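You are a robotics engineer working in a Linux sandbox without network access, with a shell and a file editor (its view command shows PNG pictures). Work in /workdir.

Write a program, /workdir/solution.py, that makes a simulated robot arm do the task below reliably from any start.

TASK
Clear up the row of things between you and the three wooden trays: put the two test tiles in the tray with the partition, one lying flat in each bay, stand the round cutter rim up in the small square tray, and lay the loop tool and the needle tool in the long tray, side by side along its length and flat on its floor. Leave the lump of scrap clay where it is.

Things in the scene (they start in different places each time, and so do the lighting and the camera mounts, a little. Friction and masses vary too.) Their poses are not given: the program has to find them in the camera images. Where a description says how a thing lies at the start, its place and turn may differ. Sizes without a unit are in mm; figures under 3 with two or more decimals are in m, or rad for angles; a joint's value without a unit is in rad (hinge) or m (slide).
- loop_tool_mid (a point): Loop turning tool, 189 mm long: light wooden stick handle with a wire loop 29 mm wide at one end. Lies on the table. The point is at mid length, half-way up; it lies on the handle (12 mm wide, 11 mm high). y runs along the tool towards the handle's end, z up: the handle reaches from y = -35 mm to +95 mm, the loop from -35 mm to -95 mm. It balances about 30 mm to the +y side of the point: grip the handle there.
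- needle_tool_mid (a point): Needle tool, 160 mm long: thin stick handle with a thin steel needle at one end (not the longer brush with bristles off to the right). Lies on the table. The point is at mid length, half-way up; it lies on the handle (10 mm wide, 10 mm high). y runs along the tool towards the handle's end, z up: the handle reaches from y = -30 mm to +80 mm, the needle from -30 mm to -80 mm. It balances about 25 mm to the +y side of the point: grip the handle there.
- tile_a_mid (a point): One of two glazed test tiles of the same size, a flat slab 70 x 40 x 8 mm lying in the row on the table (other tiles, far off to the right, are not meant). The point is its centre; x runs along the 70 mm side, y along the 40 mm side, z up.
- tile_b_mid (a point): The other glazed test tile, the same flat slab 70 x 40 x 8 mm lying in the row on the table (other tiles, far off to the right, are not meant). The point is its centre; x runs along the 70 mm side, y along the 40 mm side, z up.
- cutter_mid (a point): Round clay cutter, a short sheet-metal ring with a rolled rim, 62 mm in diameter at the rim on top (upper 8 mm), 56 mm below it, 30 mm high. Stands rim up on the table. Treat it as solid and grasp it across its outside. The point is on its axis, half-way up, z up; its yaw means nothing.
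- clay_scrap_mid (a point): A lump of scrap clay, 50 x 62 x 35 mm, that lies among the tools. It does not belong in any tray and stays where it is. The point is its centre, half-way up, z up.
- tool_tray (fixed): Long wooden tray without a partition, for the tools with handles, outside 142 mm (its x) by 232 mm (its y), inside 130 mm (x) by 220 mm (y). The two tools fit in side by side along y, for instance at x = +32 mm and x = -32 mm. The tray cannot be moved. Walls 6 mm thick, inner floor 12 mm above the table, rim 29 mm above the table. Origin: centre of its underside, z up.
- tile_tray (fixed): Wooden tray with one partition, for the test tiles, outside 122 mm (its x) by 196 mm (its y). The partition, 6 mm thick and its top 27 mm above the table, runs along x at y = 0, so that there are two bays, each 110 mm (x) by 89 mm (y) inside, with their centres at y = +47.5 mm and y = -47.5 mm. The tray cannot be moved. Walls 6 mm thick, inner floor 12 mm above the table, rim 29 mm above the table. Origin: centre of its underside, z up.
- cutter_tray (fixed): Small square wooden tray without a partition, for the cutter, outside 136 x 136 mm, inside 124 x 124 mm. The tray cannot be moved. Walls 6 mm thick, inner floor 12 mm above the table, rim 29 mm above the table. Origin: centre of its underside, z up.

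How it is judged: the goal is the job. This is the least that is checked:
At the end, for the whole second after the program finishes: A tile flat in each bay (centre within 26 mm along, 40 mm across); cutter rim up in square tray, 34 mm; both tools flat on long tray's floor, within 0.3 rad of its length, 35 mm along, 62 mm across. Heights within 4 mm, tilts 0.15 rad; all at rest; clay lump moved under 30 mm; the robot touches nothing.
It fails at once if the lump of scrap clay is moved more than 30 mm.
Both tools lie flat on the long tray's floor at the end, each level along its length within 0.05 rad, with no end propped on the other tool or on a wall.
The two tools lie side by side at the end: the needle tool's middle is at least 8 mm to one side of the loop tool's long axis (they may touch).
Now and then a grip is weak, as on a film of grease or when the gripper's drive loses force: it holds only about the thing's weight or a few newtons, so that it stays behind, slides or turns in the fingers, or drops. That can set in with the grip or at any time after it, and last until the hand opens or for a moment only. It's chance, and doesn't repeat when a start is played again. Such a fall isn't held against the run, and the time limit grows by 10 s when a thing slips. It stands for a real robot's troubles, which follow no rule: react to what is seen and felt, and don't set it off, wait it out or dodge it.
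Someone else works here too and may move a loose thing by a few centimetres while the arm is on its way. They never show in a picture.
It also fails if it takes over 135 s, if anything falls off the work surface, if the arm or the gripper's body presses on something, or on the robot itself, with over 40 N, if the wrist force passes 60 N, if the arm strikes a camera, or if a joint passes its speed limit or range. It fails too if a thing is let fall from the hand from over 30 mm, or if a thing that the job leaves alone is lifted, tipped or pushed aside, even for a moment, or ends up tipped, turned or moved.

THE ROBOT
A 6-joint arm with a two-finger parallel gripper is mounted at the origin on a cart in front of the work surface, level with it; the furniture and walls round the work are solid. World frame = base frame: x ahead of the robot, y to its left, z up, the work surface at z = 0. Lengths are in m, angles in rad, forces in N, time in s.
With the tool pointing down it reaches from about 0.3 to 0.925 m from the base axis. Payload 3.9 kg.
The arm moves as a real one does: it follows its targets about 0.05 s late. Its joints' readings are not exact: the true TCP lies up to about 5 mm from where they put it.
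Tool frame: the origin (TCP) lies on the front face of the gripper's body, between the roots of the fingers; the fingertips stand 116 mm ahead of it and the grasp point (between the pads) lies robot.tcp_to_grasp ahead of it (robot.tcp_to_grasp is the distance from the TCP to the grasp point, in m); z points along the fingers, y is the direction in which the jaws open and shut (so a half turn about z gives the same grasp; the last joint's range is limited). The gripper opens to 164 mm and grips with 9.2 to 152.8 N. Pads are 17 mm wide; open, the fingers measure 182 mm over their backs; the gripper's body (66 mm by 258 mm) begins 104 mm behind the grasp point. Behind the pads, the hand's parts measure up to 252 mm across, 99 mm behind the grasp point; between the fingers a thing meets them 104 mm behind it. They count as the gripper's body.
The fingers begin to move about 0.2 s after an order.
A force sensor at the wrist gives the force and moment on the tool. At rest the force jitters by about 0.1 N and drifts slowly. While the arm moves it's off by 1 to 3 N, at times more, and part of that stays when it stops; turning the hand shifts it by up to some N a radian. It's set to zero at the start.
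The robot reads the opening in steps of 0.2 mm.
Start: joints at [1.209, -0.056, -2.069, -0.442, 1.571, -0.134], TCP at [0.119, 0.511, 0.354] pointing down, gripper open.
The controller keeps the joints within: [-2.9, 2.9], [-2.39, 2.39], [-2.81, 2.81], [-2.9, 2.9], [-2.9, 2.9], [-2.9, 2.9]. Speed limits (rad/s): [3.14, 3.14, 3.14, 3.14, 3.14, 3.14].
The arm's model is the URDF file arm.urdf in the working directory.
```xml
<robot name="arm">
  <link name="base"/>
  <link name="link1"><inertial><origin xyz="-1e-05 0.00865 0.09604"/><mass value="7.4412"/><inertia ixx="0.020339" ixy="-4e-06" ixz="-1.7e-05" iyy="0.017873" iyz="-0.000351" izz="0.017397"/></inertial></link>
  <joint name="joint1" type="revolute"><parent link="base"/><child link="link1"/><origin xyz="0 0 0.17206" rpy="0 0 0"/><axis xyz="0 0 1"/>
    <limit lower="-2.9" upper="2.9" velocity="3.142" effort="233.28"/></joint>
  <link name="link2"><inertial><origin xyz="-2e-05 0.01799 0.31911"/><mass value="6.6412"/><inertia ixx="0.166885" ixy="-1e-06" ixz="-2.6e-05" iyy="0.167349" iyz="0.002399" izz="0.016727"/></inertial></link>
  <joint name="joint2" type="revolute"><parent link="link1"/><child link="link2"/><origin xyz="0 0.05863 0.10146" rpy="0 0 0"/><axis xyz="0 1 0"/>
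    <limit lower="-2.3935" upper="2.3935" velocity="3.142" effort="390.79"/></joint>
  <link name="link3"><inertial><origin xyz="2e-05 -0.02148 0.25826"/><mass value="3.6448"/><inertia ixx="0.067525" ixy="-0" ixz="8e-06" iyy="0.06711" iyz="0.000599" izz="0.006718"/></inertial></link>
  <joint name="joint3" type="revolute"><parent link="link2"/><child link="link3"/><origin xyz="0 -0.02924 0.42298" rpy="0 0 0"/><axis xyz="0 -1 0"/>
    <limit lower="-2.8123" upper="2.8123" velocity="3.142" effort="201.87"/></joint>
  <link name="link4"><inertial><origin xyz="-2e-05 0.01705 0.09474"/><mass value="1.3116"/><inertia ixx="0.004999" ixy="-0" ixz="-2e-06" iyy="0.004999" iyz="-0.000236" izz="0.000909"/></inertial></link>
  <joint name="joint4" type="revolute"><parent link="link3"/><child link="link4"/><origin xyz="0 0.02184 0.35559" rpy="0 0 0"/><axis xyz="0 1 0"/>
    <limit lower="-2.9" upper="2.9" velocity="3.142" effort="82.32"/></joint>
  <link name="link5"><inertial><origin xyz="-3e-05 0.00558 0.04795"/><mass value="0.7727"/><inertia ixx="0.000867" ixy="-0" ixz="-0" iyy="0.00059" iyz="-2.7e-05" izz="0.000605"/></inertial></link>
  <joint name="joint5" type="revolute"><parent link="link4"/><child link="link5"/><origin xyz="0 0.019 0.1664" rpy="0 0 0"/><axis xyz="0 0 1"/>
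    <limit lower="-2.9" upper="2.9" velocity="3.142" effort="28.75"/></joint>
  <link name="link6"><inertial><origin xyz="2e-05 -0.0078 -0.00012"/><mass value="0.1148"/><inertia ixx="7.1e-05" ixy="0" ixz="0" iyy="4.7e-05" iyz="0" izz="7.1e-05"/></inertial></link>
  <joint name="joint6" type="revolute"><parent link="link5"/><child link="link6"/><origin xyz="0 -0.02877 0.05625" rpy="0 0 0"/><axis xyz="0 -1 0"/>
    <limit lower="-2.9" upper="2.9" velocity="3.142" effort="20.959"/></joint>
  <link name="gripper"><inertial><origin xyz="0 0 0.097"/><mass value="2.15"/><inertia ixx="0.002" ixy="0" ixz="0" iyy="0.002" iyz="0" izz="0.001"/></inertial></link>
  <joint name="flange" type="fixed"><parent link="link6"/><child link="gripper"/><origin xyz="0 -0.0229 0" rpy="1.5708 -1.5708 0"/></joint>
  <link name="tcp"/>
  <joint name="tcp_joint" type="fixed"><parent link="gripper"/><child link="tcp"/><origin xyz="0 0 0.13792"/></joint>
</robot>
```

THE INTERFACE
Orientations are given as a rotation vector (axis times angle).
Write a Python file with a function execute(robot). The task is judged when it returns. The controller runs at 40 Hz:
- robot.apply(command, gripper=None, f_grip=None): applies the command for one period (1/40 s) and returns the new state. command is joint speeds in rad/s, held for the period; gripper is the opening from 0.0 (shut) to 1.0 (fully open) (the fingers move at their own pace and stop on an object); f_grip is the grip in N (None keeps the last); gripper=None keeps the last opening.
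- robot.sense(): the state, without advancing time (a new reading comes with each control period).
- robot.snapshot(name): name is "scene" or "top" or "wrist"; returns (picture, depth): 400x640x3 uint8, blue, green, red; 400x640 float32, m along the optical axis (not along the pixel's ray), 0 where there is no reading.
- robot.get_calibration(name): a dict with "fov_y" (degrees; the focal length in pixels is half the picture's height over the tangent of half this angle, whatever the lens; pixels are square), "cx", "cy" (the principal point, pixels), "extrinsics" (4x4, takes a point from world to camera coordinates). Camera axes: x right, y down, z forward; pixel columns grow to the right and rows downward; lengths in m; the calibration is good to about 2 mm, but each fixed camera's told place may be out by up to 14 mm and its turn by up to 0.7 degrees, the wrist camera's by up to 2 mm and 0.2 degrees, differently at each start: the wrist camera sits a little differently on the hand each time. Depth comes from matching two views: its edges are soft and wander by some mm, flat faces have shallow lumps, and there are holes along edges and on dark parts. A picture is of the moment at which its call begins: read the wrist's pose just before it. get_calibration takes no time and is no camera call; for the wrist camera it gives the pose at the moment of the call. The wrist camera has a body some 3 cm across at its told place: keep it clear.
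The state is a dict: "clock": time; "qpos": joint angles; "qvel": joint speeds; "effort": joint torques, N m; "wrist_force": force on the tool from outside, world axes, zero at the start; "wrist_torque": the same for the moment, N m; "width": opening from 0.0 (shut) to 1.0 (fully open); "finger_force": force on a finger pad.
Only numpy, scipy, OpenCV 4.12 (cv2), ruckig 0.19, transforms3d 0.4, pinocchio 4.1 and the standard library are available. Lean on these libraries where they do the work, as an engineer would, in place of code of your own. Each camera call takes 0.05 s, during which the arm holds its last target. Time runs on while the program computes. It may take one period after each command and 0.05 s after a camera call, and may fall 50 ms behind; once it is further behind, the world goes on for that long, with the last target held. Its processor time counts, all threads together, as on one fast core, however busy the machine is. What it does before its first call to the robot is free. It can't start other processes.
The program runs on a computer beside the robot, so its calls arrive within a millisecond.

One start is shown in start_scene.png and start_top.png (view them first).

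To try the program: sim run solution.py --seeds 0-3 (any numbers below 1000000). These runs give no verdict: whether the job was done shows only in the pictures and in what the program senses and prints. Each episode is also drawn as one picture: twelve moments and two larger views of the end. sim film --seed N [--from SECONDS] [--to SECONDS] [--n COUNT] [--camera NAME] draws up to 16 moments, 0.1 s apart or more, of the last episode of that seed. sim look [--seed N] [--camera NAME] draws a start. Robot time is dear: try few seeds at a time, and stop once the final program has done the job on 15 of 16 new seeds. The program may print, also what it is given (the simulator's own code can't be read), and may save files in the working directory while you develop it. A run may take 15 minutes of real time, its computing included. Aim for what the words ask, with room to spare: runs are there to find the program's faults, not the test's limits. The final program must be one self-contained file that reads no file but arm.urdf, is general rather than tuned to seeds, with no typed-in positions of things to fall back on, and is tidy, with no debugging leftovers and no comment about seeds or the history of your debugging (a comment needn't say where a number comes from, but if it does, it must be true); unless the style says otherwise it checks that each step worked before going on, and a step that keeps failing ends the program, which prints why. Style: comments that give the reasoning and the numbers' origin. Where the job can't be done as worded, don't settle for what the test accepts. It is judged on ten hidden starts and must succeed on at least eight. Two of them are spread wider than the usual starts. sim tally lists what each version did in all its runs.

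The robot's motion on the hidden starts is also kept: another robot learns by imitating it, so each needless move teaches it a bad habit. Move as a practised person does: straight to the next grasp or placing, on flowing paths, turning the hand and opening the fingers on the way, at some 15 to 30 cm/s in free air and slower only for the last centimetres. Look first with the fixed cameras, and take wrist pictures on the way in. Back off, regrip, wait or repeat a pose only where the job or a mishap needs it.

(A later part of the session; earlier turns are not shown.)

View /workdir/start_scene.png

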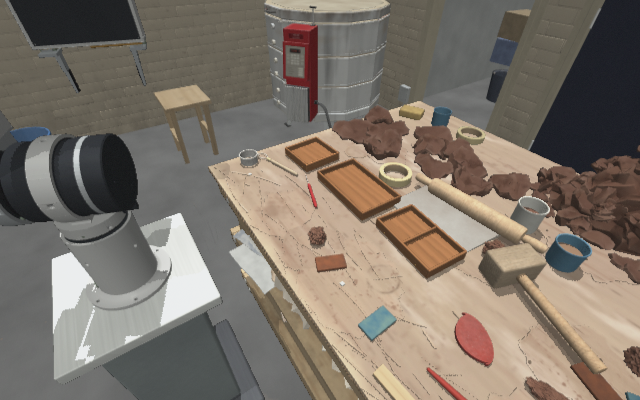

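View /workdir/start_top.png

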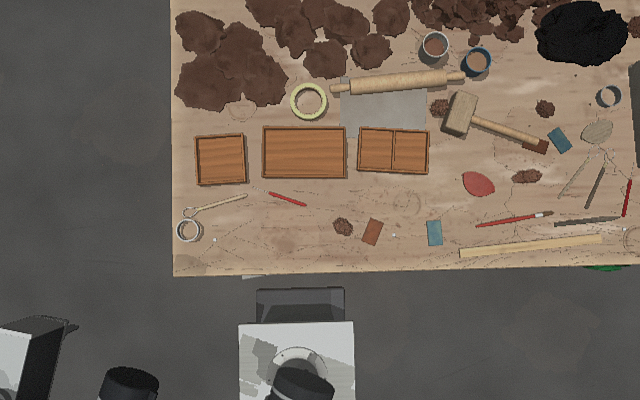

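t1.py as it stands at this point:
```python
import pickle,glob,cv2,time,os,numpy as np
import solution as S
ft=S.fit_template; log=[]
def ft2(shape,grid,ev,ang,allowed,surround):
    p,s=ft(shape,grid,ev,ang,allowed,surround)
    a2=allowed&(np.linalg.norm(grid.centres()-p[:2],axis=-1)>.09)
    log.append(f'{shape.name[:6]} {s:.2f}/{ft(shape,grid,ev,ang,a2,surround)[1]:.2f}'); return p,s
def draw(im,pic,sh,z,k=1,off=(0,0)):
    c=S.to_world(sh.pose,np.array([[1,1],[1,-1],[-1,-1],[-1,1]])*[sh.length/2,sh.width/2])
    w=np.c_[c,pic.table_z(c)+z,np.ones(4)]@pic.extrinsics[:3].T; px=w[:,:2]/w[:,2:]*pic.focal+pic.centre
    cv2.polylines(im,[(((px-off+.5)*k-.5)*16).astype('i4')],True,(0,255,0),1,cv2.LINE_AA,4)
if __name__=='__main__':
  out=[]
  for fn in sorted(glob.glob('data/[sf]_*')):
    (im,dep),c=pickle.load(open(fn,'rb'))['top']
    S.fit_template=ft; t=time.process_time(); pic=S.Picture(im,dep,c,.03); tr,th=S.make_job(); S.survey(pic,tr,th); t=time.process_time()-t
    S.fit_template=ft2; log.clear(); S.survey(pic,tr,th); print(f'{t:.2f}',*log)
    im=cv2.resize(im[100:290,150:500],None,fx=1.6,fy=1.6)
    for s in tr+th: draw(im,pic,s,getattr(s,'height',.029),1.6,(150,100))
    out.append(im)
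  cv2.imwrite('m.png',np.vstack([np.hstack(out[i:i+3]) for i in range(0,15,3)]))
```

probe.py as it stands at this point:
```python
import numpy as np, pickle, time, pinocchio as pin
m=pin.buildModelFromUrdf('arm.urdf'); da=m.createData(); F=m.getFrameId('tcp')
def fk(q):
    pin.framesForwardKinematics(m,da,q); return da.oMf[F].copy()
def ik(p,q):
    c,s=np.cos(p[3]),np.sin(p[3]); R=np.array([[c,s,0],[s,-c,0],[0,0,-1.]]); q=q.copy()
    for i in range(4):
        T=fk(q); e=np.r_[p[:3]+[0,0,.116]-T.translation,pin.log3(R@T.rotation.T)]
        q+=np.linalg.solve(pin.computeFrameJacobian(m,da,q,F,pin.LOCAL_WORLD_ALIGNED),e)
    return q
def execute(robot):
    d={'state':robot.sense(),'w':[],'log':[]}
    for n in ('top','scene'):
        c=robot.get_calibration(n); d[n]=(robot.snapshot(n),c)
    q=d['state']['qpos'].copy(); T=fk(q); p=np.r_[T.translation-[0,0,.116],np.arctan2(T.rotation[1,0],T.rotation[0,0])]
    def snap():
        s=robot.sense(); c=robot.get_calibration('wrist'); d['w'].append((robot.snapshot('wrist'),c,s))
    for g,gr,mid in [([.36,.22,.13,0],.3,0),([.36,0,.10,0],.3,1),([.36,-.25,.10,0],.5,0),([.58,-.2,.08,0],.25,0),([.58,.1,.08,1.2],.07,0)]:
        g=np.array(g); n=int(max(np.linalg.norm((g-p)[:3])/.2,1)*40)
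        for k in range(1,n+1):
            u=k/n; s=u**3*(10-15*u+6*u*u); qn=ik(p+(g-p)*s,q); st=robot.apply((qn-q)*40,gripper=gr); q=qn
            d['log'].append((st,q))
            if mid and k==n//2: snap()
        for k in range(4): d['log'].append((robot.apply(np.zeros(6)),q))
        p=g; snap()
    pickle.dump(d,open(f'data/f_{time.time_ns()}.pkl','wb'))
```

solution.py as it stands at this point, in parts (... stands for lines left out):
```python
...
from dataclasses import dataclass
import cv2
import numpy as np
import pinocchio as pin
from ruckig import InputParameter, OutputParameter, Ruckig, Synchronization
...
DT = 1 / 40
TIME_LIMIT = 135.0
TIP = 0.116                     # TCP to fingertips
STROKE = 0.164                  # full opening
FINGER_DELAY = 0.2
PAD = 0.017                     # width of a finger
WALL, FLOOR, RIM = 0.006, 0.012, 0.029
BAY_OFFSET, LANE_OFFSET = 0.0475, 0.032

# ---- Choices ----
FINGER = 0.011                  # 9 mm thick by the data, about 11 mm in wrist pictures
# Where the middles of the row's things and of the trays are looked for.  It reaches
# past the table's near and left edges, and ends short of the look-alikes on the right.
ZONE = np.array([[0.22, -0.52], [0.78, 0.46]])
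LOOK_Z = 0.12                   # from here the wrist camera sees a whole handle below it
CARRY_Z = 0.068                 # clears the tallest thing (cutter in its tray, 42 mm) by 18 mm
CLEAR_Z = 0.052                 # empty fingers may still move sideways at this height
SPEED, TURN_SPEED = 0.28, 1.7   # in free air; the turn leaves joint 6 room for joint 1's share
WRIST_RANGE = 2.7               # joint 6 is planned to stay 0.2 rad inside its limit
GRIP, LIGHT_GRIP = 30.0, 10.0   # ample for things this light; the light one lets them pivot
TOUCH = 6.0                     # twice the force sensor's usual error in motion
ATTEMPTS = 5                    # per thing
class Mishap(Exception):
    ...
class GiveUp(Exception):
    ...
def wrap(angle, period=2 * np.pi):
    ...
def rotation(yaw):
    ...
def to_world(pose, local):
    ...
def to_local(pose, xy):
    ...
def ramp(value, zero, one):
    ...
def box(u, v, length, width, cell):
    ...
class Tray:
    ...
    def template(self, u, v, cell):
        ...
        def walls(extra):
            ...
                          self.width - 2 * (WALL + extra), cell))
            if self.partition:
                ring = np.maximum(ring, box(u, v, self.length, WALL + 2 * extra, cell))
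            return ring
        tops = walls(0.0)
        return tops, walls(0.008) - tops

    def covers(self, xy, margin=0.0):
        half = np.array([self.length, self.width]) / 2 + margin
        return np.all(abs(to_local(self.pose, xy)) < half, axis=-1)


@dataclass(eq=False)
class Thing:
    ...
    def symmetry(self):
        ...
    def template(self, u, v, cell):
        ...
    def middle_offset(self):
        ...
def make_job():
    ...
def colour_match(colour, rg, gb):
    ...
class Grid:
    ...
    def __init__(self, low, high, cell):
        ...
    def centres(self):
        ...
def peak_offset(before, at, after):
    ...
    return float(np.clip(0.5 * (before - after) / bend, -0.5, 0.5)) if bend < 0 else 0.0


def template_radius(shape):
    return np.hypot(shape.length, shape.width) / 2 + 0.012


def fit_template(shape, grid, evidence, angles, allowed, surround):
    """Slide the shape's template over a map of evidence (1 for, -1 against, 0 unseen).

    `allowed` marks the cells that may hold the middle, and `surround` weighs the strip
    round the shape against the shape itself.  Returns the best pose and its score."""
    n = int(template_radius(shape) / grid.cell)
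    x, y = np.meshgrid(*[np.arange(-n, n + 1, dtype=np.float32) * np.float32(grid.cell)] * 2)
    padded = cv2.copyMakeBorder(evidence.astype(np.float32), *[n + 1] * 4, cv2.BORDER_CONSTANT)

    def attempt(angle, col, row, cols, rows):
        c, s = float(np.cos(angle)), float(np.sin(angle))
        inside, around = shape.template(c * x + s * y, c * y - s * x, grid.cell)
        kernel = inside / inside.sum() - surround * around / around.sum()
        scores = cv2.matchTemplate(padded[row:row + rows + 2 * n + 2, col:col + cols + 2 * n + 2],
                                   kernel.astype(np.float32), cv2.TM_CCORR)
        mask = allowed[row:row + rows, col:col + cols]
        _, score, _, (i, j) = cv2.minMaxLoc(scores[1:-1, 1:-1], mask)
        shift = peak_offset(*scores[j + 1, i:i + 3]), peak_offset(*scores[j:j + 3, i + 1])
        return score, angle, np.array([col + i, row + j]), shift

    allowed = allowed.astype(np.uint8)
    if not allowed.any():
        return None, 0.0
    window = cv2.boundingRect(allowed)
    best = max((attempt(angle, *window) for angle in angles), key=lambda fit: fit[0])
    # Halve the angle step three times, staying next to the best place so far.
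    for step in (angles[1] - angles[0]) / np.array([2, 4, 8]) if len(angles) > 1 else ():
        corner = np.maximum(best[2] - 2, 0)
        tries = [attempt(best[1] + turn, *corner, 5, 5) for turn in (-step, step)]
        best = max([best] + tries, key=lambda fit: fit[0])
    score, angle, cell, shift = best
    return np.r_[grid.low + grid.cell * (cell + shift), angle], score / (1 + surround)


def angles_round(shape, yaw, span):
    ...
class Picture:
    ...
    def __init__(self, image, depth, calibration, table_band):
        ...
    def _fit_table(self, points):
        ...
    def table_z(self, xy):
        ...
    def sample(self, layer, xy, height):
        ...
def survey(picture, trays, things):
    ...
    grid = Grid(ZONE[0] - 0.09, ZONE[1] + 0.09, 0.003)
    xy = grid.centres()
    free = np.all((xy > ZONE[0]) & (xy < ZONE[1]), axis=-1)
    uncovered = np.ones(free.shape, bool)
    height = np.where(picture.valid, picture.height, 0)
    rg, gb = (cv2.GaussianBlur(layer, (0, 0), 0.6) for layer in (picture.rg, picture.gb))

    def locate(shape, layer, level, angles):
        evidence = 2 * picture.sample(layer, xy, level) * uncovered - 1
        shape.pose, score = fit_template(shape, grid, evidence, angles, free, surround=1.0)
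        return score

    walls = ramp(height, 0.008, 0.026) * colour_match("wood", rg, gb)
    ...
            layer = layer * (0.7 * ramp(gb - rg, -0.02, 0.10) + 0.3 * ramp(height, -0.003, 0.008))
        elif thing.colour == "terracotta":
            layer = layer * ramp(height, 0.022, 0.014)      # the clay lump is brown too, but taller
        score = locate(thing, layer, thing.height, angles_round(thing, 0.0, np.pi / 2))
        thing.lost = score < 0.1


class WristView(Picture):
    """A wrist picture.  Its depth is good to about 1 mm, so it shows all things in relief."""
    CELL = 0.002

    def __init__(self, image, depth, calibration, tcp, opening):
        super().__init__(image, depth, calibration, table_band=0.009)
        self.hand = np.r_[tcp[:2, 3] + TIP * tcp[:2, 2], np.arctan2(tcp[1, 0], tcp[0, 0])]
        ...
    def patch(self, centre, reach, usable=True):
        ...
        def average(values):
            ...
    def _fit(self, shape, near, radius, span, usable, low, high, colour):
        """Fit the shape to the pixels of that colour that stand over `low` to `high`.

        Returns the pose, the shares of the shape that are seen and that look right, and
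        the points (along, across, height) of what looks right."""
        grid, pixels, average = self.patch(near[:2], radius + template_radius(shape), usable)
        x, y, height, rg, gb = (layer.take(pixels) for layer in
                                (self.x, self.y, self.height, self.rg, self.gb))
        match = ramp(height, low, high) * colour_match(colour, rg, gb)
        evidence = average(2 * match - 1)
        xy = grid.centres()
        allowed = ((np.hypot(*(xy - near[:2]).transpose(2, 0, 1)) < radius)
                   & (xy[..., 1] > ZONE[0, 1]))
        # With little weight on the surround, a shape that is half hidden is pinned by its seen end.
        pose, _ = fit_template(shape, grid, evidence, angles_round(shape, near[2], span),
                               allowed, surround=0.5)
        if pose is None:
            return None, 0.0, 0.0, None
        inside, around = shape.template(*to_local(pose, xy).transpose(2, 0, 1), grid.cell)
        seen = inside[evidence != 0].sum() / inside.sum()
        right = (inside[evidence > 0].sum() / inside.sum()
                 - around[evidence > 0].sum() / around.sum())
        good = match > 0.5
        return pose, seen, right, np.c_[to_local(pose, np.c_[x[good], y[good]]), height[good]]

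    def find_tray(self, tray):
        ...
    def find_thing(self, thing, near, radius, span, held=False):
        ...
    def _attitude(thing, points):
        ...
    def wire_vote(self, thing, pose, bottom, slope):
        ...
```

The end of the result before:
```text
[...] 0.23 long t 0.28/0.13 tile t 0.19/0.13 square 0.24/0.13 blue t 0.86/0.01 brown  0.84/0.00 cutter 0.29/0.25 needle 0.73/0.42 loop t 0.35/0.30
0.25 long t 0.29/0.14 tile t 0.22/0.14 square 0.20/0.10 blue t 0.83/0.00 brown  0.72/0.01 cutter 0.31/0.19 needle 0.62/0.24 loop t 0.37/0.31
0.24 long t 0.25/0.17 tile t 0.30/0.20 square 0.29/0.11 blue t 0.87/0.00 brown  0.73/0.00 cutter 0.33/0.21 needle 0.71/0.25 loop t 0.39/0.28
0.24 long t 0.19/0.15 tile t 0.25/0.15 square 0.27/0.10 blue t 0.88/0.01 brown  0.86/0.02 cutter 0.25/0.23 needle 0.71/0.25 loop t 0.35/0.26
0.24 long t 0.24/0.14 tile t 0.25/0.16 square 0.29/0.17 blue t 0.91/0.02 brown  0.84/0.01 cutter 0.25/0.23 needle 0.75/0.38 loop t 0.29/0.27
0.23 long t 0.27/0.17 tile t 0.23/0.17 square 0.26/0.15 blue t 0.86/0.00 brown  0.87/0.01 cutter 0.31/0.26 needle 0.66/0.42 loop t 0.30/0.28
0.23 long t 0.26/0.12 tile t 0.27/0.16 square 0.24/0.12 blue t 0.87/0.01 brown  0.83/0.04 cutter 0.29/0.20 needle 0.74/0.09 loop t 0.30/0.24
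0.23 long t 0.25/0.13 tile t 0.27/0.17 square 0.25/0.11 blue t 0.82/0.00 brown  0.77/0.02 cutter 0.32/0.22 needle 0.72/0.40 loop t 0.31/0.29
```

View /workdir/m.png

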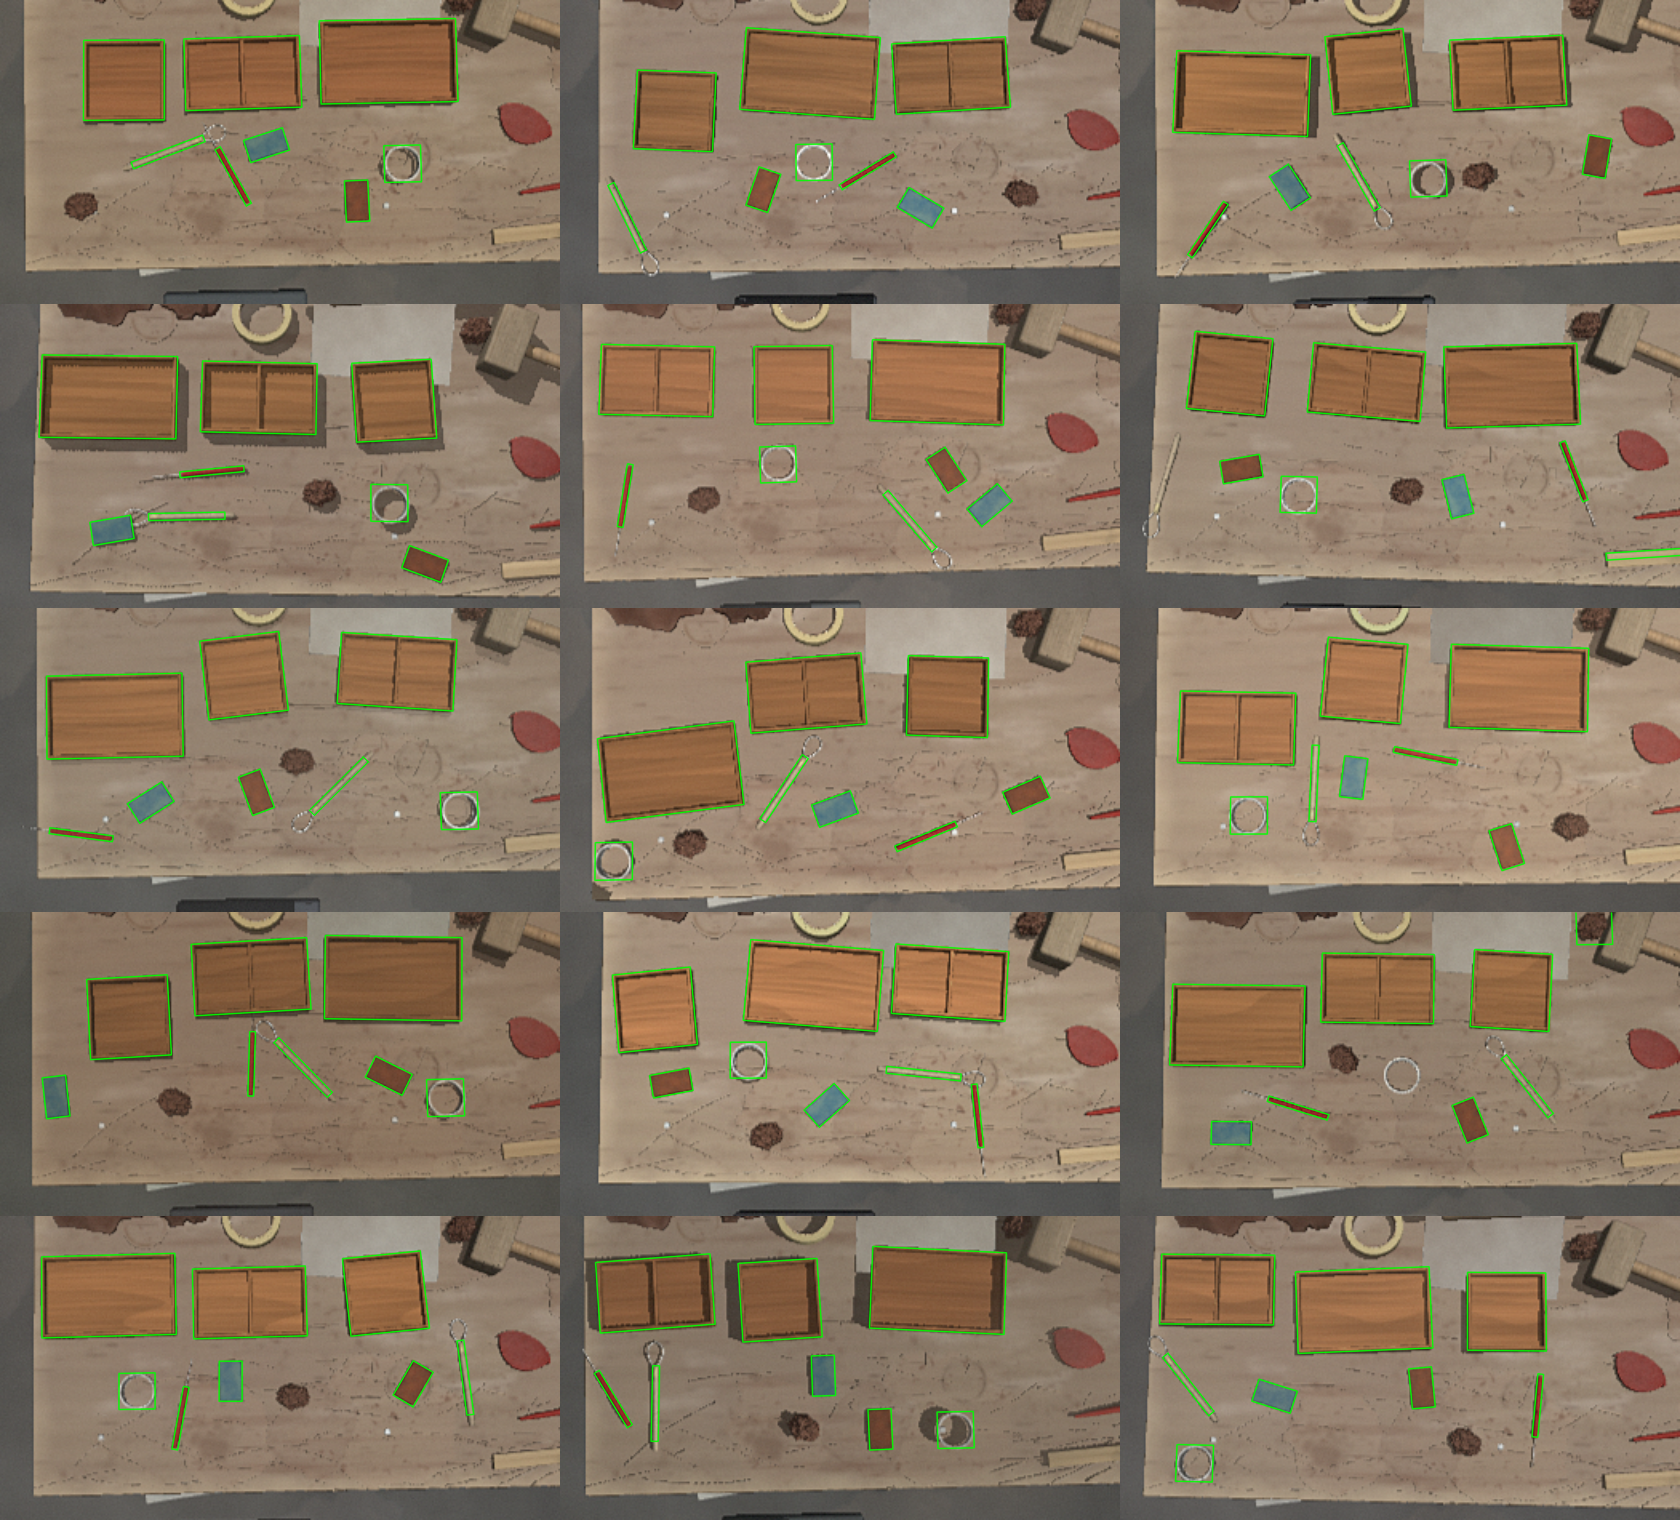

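```bash
cd /workdir; python3 - <<'E'
s=open('solution.py').read()
def rep(a,b):
    global s
    assert s.count(a)==1,a
    s=s.replace(a,b)
rep('''    def covers(self''','''    def outline(self, u, v, cell):
        """The whole tray, and a narrow strip round it: trays may almost touch."""
        body = box(u, v, self.length, self.width, cell)
        return body, box(u, v, self.length + 0.014, self.width + 0.014, cell) - body

    def covers(self''')
a=s.index('def fit_template'); b=s.index('    allowed = allowed.astype')
s=s[:a]+'''def fit_template(shape, grid, cues, angles, allowed, surround):
    """Slide templates of the shape over maps of evidence (1 for, -1 against, 0 unseen).

    `cues` holds pairs (template, map), `allowed` marks the cells that may hold the middle,
    and `surround` weighs the strip round the shape against the shape itself.  Returns the
    best pose and its score, 1 for a perfect match."""
    n = int(template_radius(shape) / grid.cell)
    x, y = np.meshgrid(*[np.arange(-n, n + 1, dtype=np.float32) * np.float32(grid.cell)] * 2)
    cues = [(template, np.pad(evidence.astype(np.float32), n + 1)) for template, evidence in cues]

    def attempt(angle, col, row, cols, rows):
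        c, s = float(np.cos(angle)), float(np.sin(angle))
        scores = 0
        for template, evidence in cues:
            inside, around = template(c * x + s * y, c * y - s * x, grid.cell)
            kernel = inside / inside.sum() - surround * around / around.sum()
            part = evidence[row:row + rows + 2 * n + 2, col:col + cols + 2 * n + 2]
            scores = scores + cv2.matchTemplate(part, kernel.astype(np.float32), cv2.TM_CCORR)
        mask = allowed[row:row + rows, col:col + cols]
        _, score, _, (i, j) = cv2.minMaxLoc(scores[1:-1, 1:-1], mask)
        shift = peak_offset(*scores[j + 1, i:i + 3]), peak_offset(*scores[j:j + 3, i + 1])
        return score, angle, np.array([col + i, row + j]), shift

'''+s[b:]
rep("score / (1 + surround)","score / (1 + surround) / len(cues)")
rep("fit_template(shape, grid, evidence, angles_round(shape, near[2], span),\n                               allowed, surround=0.5)","fit_template(shape, grid, [(shape.template, evidence)],\n                               angles_round(shape, near[2], span), allowed, surround=0.5)")
rep("[0.22, -0.52]","[0.22, -0.50]")
a=s.index('    def locate(shape'); b=s.index('class WristView')
s=s[:a]+'''    def locate(shape, cues, level):
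        cues = [(template, 2 * picture.sample(layer, xy, level) * uncovered - 1)
                for template, layer in cues]
        shape.pose, score = fit_template(shape, grid, cues, angles_round(shape, 0.0, np.pi / 2),
                                         free, surround=1.0)
        return score

    wood = colour_match("wood", rg, gb) * ramp(height, 0.0, 0.006)
    walls = wood * ramp(height, 0.012, 0.022)
    for tray in trays:          # largest first, so that a small one is not fitted into a large one
        if locate(tray, [(tray.outline, wood), (tray.template, walls)], RIM) < 0.3:
            raise GiveUp(f"the top camera does not show the {tray.name}")
        free &= ~tray.covers(xy, 0.003)
        uncovered &= ~tray.covers(xy)

    free &= xy[..., 0] < max(tray.pose[0] for tray in trays)    # the row is this side of the trays
    for thing in things:
        layer = colour_match(thing.colour, rg, gb)
        if thing.kind == "cutter":      # greyer than the table, and raised
            layer = layer * ramp(rg + gb, -0.03, -0.15) * ramp(height, 0.002, 0.010)
        elif thing.colour == "pale":
            # The loop's handle is the table's colour but for a trace more green.  Taking
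            # that against the median of 11 pixels (30 mm) leaves only narrow things.
            green = np.clip(128 + 500 * (gb - rg), 0, 255).astype(np.uint8)
            layer = layer * ramp((green - cv2.medianBlur(green, 11).astype(float)) / 500, 0.0, 0.06)
        elif thing.colour == "terracotta":
            layer = layer * ramp(height, 0.022, 0.014)      # the clay lump is brown too, but taller
        thing.lost = locate(thing, [(thing.template, layer)], thing.height) < 0.15


'''+s[b:]
open('solution.py','w').write(s)
E
python3 t1.py
cat > t2.py <<'E'
import pickle,glob,cv2,time,os,numpy as np
import solution as S
from probe import fk
from t1 import draw
out=[]
for fn in sorted(glob.glob('data/f_*')):
    d=pickle.load(open(fn,'rb')); (im,dep),c=d['top']; tr,th=S.make_job(); S.survey(S.Picture(im,dep,c,.03),tr,th); print(fn)
    for (im,dep),c,s in d['w']:
        t=time.process_time(); v=S.WristView(im,dep,c,fk(s['qpos']).homogeneous,s['width']*.164); print(' view %.0f ms'%((time.process_time()-t)*1e3),(v.table*1e3).round(1)); im=im.copy()
        for x in tr+th:
            t=time.process_time(); old=x.pose
            if x in tr: r=v.find_tray(x); r=None if r is None else (r,.029,0)
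            else: r=v.find_thing(x,x.pose,.07,.6)
            vote=v.wire_vote(x,*r) if r and getattr(x,'wire',0) else 0
            if r:
                print('   %-12s %.0f ms'%(x.name,(time.process_time()-t)*1e3),(r[0]*[1e3,1e3,57.3]).round(1),((r[0]-old)*[1e3,1e3,57.3]).round(1),round(r[1]*1e3,1),np.round(r[2],3),round(vote,2))
                x.pose=r[0]; draw(im,v,x,getattr(x,'height',.029)); x.pose=old
        out.append(im[:260])
cv2.imwrite('m1.png',np.hstack([np.vstack(out[i:i+6]) for i in range(0,18,6)]))
E
python3 t2.py
```

View /workdir/m1.png

```text
0.44 long t 0.55/0.39 tile t 0.57/0.29 square 0.57/0.08 blue t 0.88/0.01 brown  0.88/0.03 cutter 0.64/0.03 needle 0.73/0.28 loop t 0.61/0.22
0.44 long t 0.58/0.39 tile t 0.55/0.30 square 0.58/0.09 blue t 0.87/0.01 brown  0.87/0.00 cutter 0.55/0.06 needle 0.71/0.12 loop t 0.38/0.17
0.42 long t 0.53/0.43 tile t 0.57/0.28 square 0.59/0.09 blue t 0.88/0.02 brown  0.86/0.01 cutter 0.56/0.06 needle 0.73/0.20 loop t 0.59/0.21
0.44 long t 0.58/0.41 tile t 0.55/0.27 square 0.58/0.08 blue t 0.87/0.02 brown  0.83/0.00 cutter 0.51/0.04 needle 0.68/0.16 loop t 0.60/0.28
0.43 long t 0.57/0.39 tile t 0.54/0.28 square 0.60/0.08 blue t 0.87/0.00 brown  0.75/0.02 cutter 0.59/0.05 needle 0.73/0.20 loop t 0.43/0.19
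0.44 long t 0.57/0.40 tile t 0.53/0.29 square 0.54/0.07 blue t 0.89/0.01 brown  0.86/0.01 cutter 0.56/0.06 needle 0.71/0.24 loop t 0.38/0.19
0.43 long t 0.58/0.42 tile t 0.60/0.28 square 0.61/0.07 blue t 0.86/0.00 brown  0.76/0.01 cutter 0.59/0.05 needle 0.64/0.17 loop t 0.51/0.18
0.42 long t 0.62/0.39 tile t 0.54/0.28 square 0.57/0.07 blue t 0.87/0.01 brown  0.85/0.00 cutter 0.51/0.04 needle 0.73/0.28 loop t 0.58/0.26
0.43 long t 0.61/0.40 tile t 0.57/0.27 square 0.54/0.07 blue t 0.85/0.00 brown  0.72/0.01 cutter 0.59/0.06 needle 0.63/0.15 loop t 0.64/0.24
0.41 long t 0.59/0.40 tile t 0.61/0.28 square 0.59/0.07 blue t 0.87/0.00 brown  0.74/0.00 cutter 0.62/0.04 needle 0.72/0.16 loop t 0.51/0.22
0.41 long t 0.54/0.41 tile t 0.59/0.29 square 0.55/0.08 blue t 0.87/0.01 brown  0.88/0.01 cutter 0.55/0.05 needle 0.67/0.13 loop t 0.54/0.24
0.44 long t 0.55/0.41 tile t 0.55/0.29 square 0.60/0.07 blue t 0.88/0.02 brown  0.83/0.00 cutter 0.42/0.07 needle 0.74/0.26 loop t 0.42/0.18
0.43 long t 0.59/0.41 tile t 0.57/0.29 square 0.60/0.08 blue t 0.86/0.00 brown  0.85/0.00 cutter 0.64/0.07 needle 0.63/0.28 loop t 0.39/0.17
0.44 long t 0.58/0.42 tile t 0.56/0.28 square 0.55/0.07 blue t 0.89/0.01 brown  0.85/0.03 cutter 0.56/0.06 needle 0.74/0.08 loop t 0.41/0.25
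0.43 long t 0.56/0.41 tile t 0.59/0.30 square 0.61/0.07 blue t 0.81/0.00 brown  0.78/0.02 cutter 0.61/0.08 needle 0.70/0.27 loop t 0.40/0.18
data/f_1799213088791403024.pkl
 view 9 ms [-7.9 -5.9  0.6]
   square tray  10 ms [606.4 159.   -1.4] [ 10.4 -21.   -1.4] 29.0 0 0
   blue tile    8 ms [492.9 -80.8 -73.1] [  9.6 -21.6   0. ] 1.5 [-0.005  0.003] 0
   needle tool  13 ms [442.7 -20.9  28.6] [  8.9 -21.4   0. ] 0.9 [0.002 0.   ] 1.0
   loop tool    20 ms [479.2 100.5 -69.5] [ 4.6 -7.5  0.7] 0.5 [-0.008  0.   ] 0.95
 view 16 ms [-11.6  -5.4   1.8]
   square tray  10 ms [606.  161.   -0.7] [ 10.  -19.1  -0.7] 29.0 0 0
   blue tile    8 ms [492.  -79.4 -73.1] [  8.7 -20.3   0. ] 1.1 [-0.001 -0.001] 0
   brown tile   7 ms [ 394.1 -234.2   -0. ] [  9.1 -22.1  -0.7] 0.5 [0.001 0.001] 0
   needle tool  11 ms [439.9 -20.3  28.6] [  6.1 -20.8   0. ] 0.6 [0.009 0.   ] 0.97
   loop tool    20 ms [477.5 105.2 -70.2] [ 3.  -2.8  0. ] 0.2 [-0.007  0.   ] 0.9
 view 6 ms [-13.2  -2.3   1.9]
   square tray  11 ms [604.8 163.   -1.4] [  8.8 -17.1  -1.4] 29.0 0 0
   blue tile    8 ms [491.  -77.9 -72.3] [  7.6 -18.8   0.7] 1.2 [-0.002  0.002] 0
   brown tile   8 ms [ 392.6 -232.8   -0. ] [  7.7 -20.8  -0.7] 0.5 [-0.    -0.002] 0
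   cutter       4 ms [ 454.2 -311.5    0. ] [  8.1 -24.6   0. ] -1.4 [ 0.024 -0.001] 0
   needle tool  14 ms [439.6 -18.3  27.9] [  5.8 -18.7  -0.7] 0.6 [-0.001  0.   ] 0.97
   loop tool    21 ms [475.3 110.6 -69.5] [0.7 2.6 0.7] 0.4 [-0.002  0.   ] 0.81
 view 7 ms [-13.1   5.7   3.3]
   blue tile    9 ms [489.6 -74.6 -73.1] [  6.3 -15.5   0. ] 1.2 [0.006 0.004] 0
   brown tile   8 ms [ 392.2 -229.7   -0. ] [  7.3 -17.6  -0.7] 0.9 [ 0.002 -0.006] 0
   cutter       4 ms [ 452.9 -305.8    0. ] [  6.9 -18.8   0. ] -1.7 [ 0.009 -0.027] 0
   needle tool  13 ms [440.2 -14.8  28.6] [  6.5 -15.3   0. ] 0.1 [-0.001  0.   ] 0.86
 view 7 ms [ 26.5  -6.8 -21.1]
   long tray    17 ms [ 628.4 -289.1    0. ] [  8.  -20.3   0. ] 29.0 0 0
   tile tray    15 ms [611.5 -38.1   1.4] [  6.8 -17.4   0.7] 29.0 0 0
   loop tool    18 ms [534.7  73.7 -85.9] [ 60.2 -34.3 -15.8] -3.6 [0.075 0.   ] 0.0
 view 6 ms [-9.3 -3.8  2. ]
   square tray  12 ms [603.4 159.7  -0.7] [  7.4 -20.3  -0.7] 29.0 0 0
   loop tool    23 ms [473.4 106.6 -68.8] [-1.2 -1.4  1.4] 0.2 [-0.008  0.   ] 0.45
data/f_1799213089379271885.pkl
 view 7 ms [-7.2 -4.5  1.5]
   square tray  11 ms [565.4 197.4  86.7] [1.6 8.4 0. ] 29.0 0 0
   brown tile   10 ms [426.5  47.2 -18.6] [0.4 7.7 0.7] 1.5 [0.003 0.005] 0
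   cutter       4 ms [472.4 -46.    0. ] [0.7 3.1 0. ] -0.6 [ 0.011 -0.015] 0
   needle tool  12 ms [ 458.4 -137.   -59.4] [0.8 5.  0. ] 1.0 [0.002 0.   ] -0.55
   loop tool    23 ms [393.1 290.8  26.5] [13.8 17.1  0.7] 0.6 [0.004 0.   ] -0.52
 view 6 ms [-11.6  -4.6   3.2]
   long tray    15 ms [626.4 -37.3  -4.3] [1.1 6.9 0.7] 29.0 0 0
   square tray  12 ms [564.8 199.1  87.4] [ 0.9 10.1  0.7] 29.0 0 0
   blue tile    8 ms [ 391.1 -224.    59.4] [-0.8  8.4  0.7] 0.6 [ 0.005 -0.   ] 0
   brown tile   9 ms [426.1  47.6 -19.3] [0.  8.1 0. ] 1.1 [0.003 0.006] 0
   cutter       4 ms [471.8 -44.6   0. ] [0.1 4.5 0. ] -1.3 [ 0.009 -0.01 ] 0
   needle tool  14 ms [ 456.5 -135.1  -60.2] [-1.1  6.9 -0.7] 0.2 [0.003 0.   ] -0.71
   loop tool    22 ms [390.1 290.4  25.8] [10.7 16.7  0. ] 0.5 [0.005 0.   ] -0.53
 view 6 ms [-13.4  -1.8   3.6]
   square tray  11 ms [564.  200.2  86.7] [ 0.2 11.3  0. ] 29.0 0 0
   blue tile    8 ms [ 377.4 -201.8   58.7] [-14.5  30.6   0. ] 0.4 [0.002 0.005] 0
   brown tile   8 ms [424.7  48.8 -20.1] [-1.3  9.3 -0.7] 1.2 [ 0.008 -0.   ] 0
   cutter       4 ms [470.7 -40.7   0. ] [-1.   8.4  0. ] -1.7 [ 0.025 -0.005] 0
   needle tool  12 ms [ 456.4 -135.   -60.2] [-1.2  7.  -0.7] 0.3 [0.001 0.   ] -0.86
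   loop tool    21 ms [392.4 294.   26.5] [13.1 20.3  0.7] 0.3 [0.006 0.   ] -0.17
 view 6 ms [-13.3   6.3   5.1]
   blue tile    8 ms [ 376.3 -200.7   58. ] [-15.5  31.7  -0.7] 2.7 [-0.094  0.177] 0
   brown tile   9 ms [423.5  50.6 -18.6] [-2.5 11.2  0.7] 0.8 [0.005 0.001] 0
   cutter       4 ms [469.5 -33.1   0. ] [-2.1 16.   0. ] -1.0 [0.006 0.001] 0
   needle tool  13 ms [ 454.2 -131.4  -60.2] [-3.3 10.6 -0.7] 0.4 [0.003 0.   ] -0.86
 view 5 ms [-9.7  2.5  3.9]
   long tray    16 ms [623.7 -34.9  -4.3] [-1.6  9.4  0.7] 29.0 0 0
   tile tray    14 ms [ 616.5 -279.2    1.4] [-1.6  7.4 -0.7] 29.0 0 0
 view 7 ms [-10.1  -3.6   3.9]
   square tray  12 ms [563.1 198.9  86.7] [-0.7  9.9  0. ] 29.0 0 0
   loop tool    22 ms [388.8 290.3  25.8] [ 9.5 16.6  0. ] 0.7 [0.004 0.   ] -0.51
data/f_1799213089821073851.pkl
 view 7 ms [-6.4 -7.5 -1.1]
   long tray    15 ms [598.6 176.7  -3.6] [-9.6 -7.4  0. ] 29.0 0 0
   blue tile    9 ms [449.3  89.8  31.5] [  3.9 -18.2   0. ] 1.7 [-0.002 -0.004] 0
   cutter       3 ms [ 436.8 -148.9    0. ] [-11.9 -17.3   0. ] -2.8 [-0.04   0.064] 0
   needle tool  12 ms [362.  243.5 -35.1] [-15.   -7.2   0.7] 2.2 [-0.014  0.   ] -0.45
   loop tool    20 ms [464.6 -13.8  27.9] [ 2.2 -3.   0. ] 0.5 [0.001 0.   ] -0.74
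 view 6 ms [-10.4  -7.3   0. ]
   long tray    21 ms [598.  176.8  -3.6] [-10.2  -7.2   0. ] 29.0 0 0
   blue tile    11 ms [448.7  90.1  31.5] [  3.3 -18.    0. ] 1.5 [0.001 0.   ] 0
   cutter       4 ms [ 436.2 -145.7    0. ] [-12.6 -14.1   0. ] -1.1 [ 0.013 -0.01 ] 0
   needle tool  13 ms [361.5 243.1 -35.8] [-15.6  -7.6   0. ] 0.8 [0.009 0.   ] -0.56
   loop tool    23 ms [464.5 -11.9  27.9] [ 2.1 -1.   0. ] 0.2 [0.007 0.   ] -0.86
 view 6 ms [-12.7  -4.6   0.4]
   long tray    15 ms [597.5 180.   -3.6] [-10.7  -4.1   0. ] 29.0 0 0
   blue tile    8 ms [448.2  93.3  32.2] [  2.8 -14.7   0.7] 1.4 [0.004 0.007] 0
   cutter       5 ms [ 435.  -142.2    0. ] [-13.7 -10.6   0. ] -1.4 [ 0.009 -0.025] 0
   needle tool  13 ms [361.9 245.7 -35.1] [-15.1  -5.    0.7] 0.6 [0.009 0.   ] -0.56
   loop tool    29 ms [463.1 -10.1  27.9] [0.8 0.7 0. ] 0.1 [0.006 0.   ] -0.87
 view 7 ms [-12.3   3.3   1.1]
   brown tile   8 ms [ 468.8 -435.   -13.6] [-13.1  -7.1  -0.7] 1.5 [ 0.009 -0.002] 0
   cutter       4 ms [ 434.3 -132.4    0. ] [-14.4  -0.8   0. ] -1.3 [0.019 0.016] 0
   loop tool    20 ms [449.1 -12.2  27.9] [-13.3  -1.4   0. ] -0.2 [0.013 0.   ] -0.81
 view 6 ms [-10.2   2.6   8. ]
   tile tray    14 ms [ 617.  -283.6    1.4] [-12.5  -7.9   0.7] 29.0 0 0
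   square tray  12 ms [626.8 -39.2 -85.9] [-13.   -4.8   0. ] 29.0 0 0
 view 7 ms [-6.9 -3.8 -0.7]
   long tray    16 ms [597.4 177.9  -3.6] [-10.7  -6.2   0. ] 29.0 0 0
   needle tool  14 ms [360.  245.5 -35.1] [-17.   -5.2   0.7] 1.1 [0. 0.] -0.34
```

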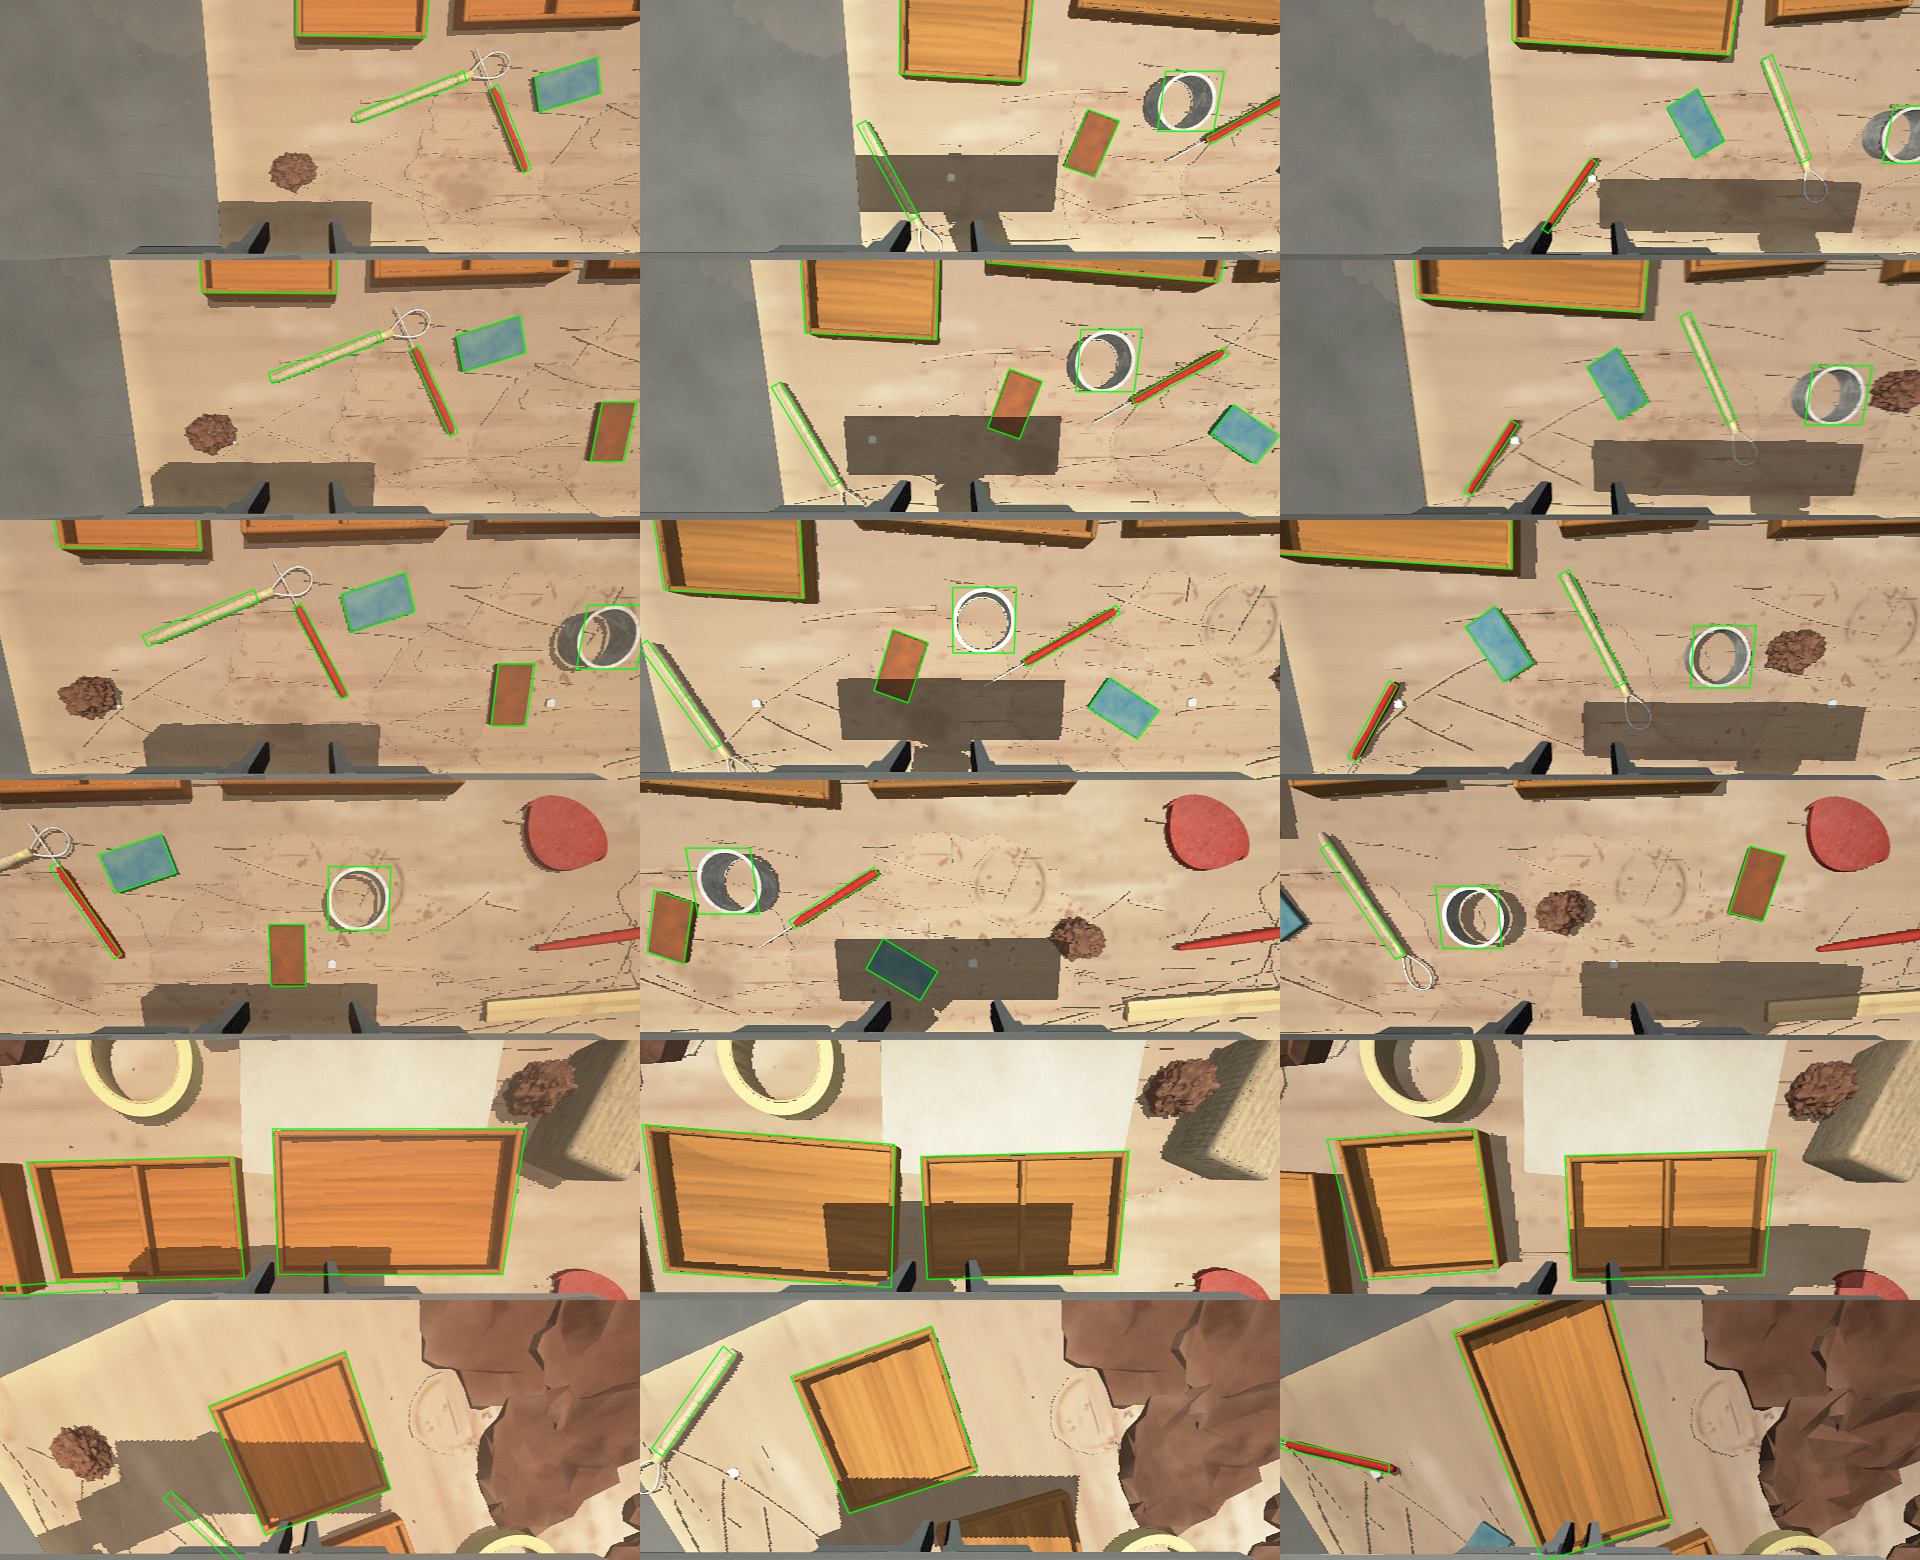

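```bash
cd /workdir; cat > t3.py <<'E'
import pickle,glob,cv2,time,os,numpy as np
import solution as S
from probe import fk
out=[]
D=[pickle.load(open(fn,'rb')) for fn in sorted(glob.glob('data/f_*'))]
for di,k,ti in [(0,1,4),(0,2,4),(2,2,4),(0,2,3),(1,2,3),(1,3,0)]:
    d=D[di]; (im,dep),c=d['top']; tr,th=S.make_job(); P=S.Picture(im,dep,c,.03); S.survey(P,tr,th)
    (im,dep),c,s=d['w'][k]; v=S.WristView(im,dep,c,fk(s['qpos']).homogeneous,s['width']*.164)
    p,b,sl=v.find_thing(th[ti],th[ti].pose,.07,.6)
    loc=np.dstack(np.meshgrid(np.arange(-.15,.15,.00033),np.arange(-.025,.025,.00033))); xy=S.to_world(p,loc)
    a=v.sample(im,xy,.006).astype('u1'); h=v.sample(np.where(v.valid,v.height,-1),xy,.006)
    h=cv2.applyColorMap(np.clip((h+.002)/.016*255,0,255).astype('u1'),cv2.COLORMAP_TURBO)
    for x in range(0,900,30): a[:8,int(x*1.0101)]=0
    out.append(np.hstack([a,h]))
    if di==0 and k==2: print('max heights beyond', [np.round(np.percentile(P.height[P.valid&(P.x>a)&(P.x<a+.05)&(P.y>-.55)&(P.y<.35)],99.8),3) for a in (.6,.65,.7,.75,.8,.85)])
cv2.imwrite('m.png',np.vstack(out))
E
python3 t3.py
```

View /workdir/m.png

```text
max heights beyond [np.float32(0.058), np.float32(0.069), np.float32(0.069), np.float32(0.063), np.float32(0.068), np.float32(0.066)]
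max heights beyond [np.float32(0.058), np.float32(0.069), np.float32(0.069), np.float32(0.063), np.float32(0.068), np.float32(0.066)]
```

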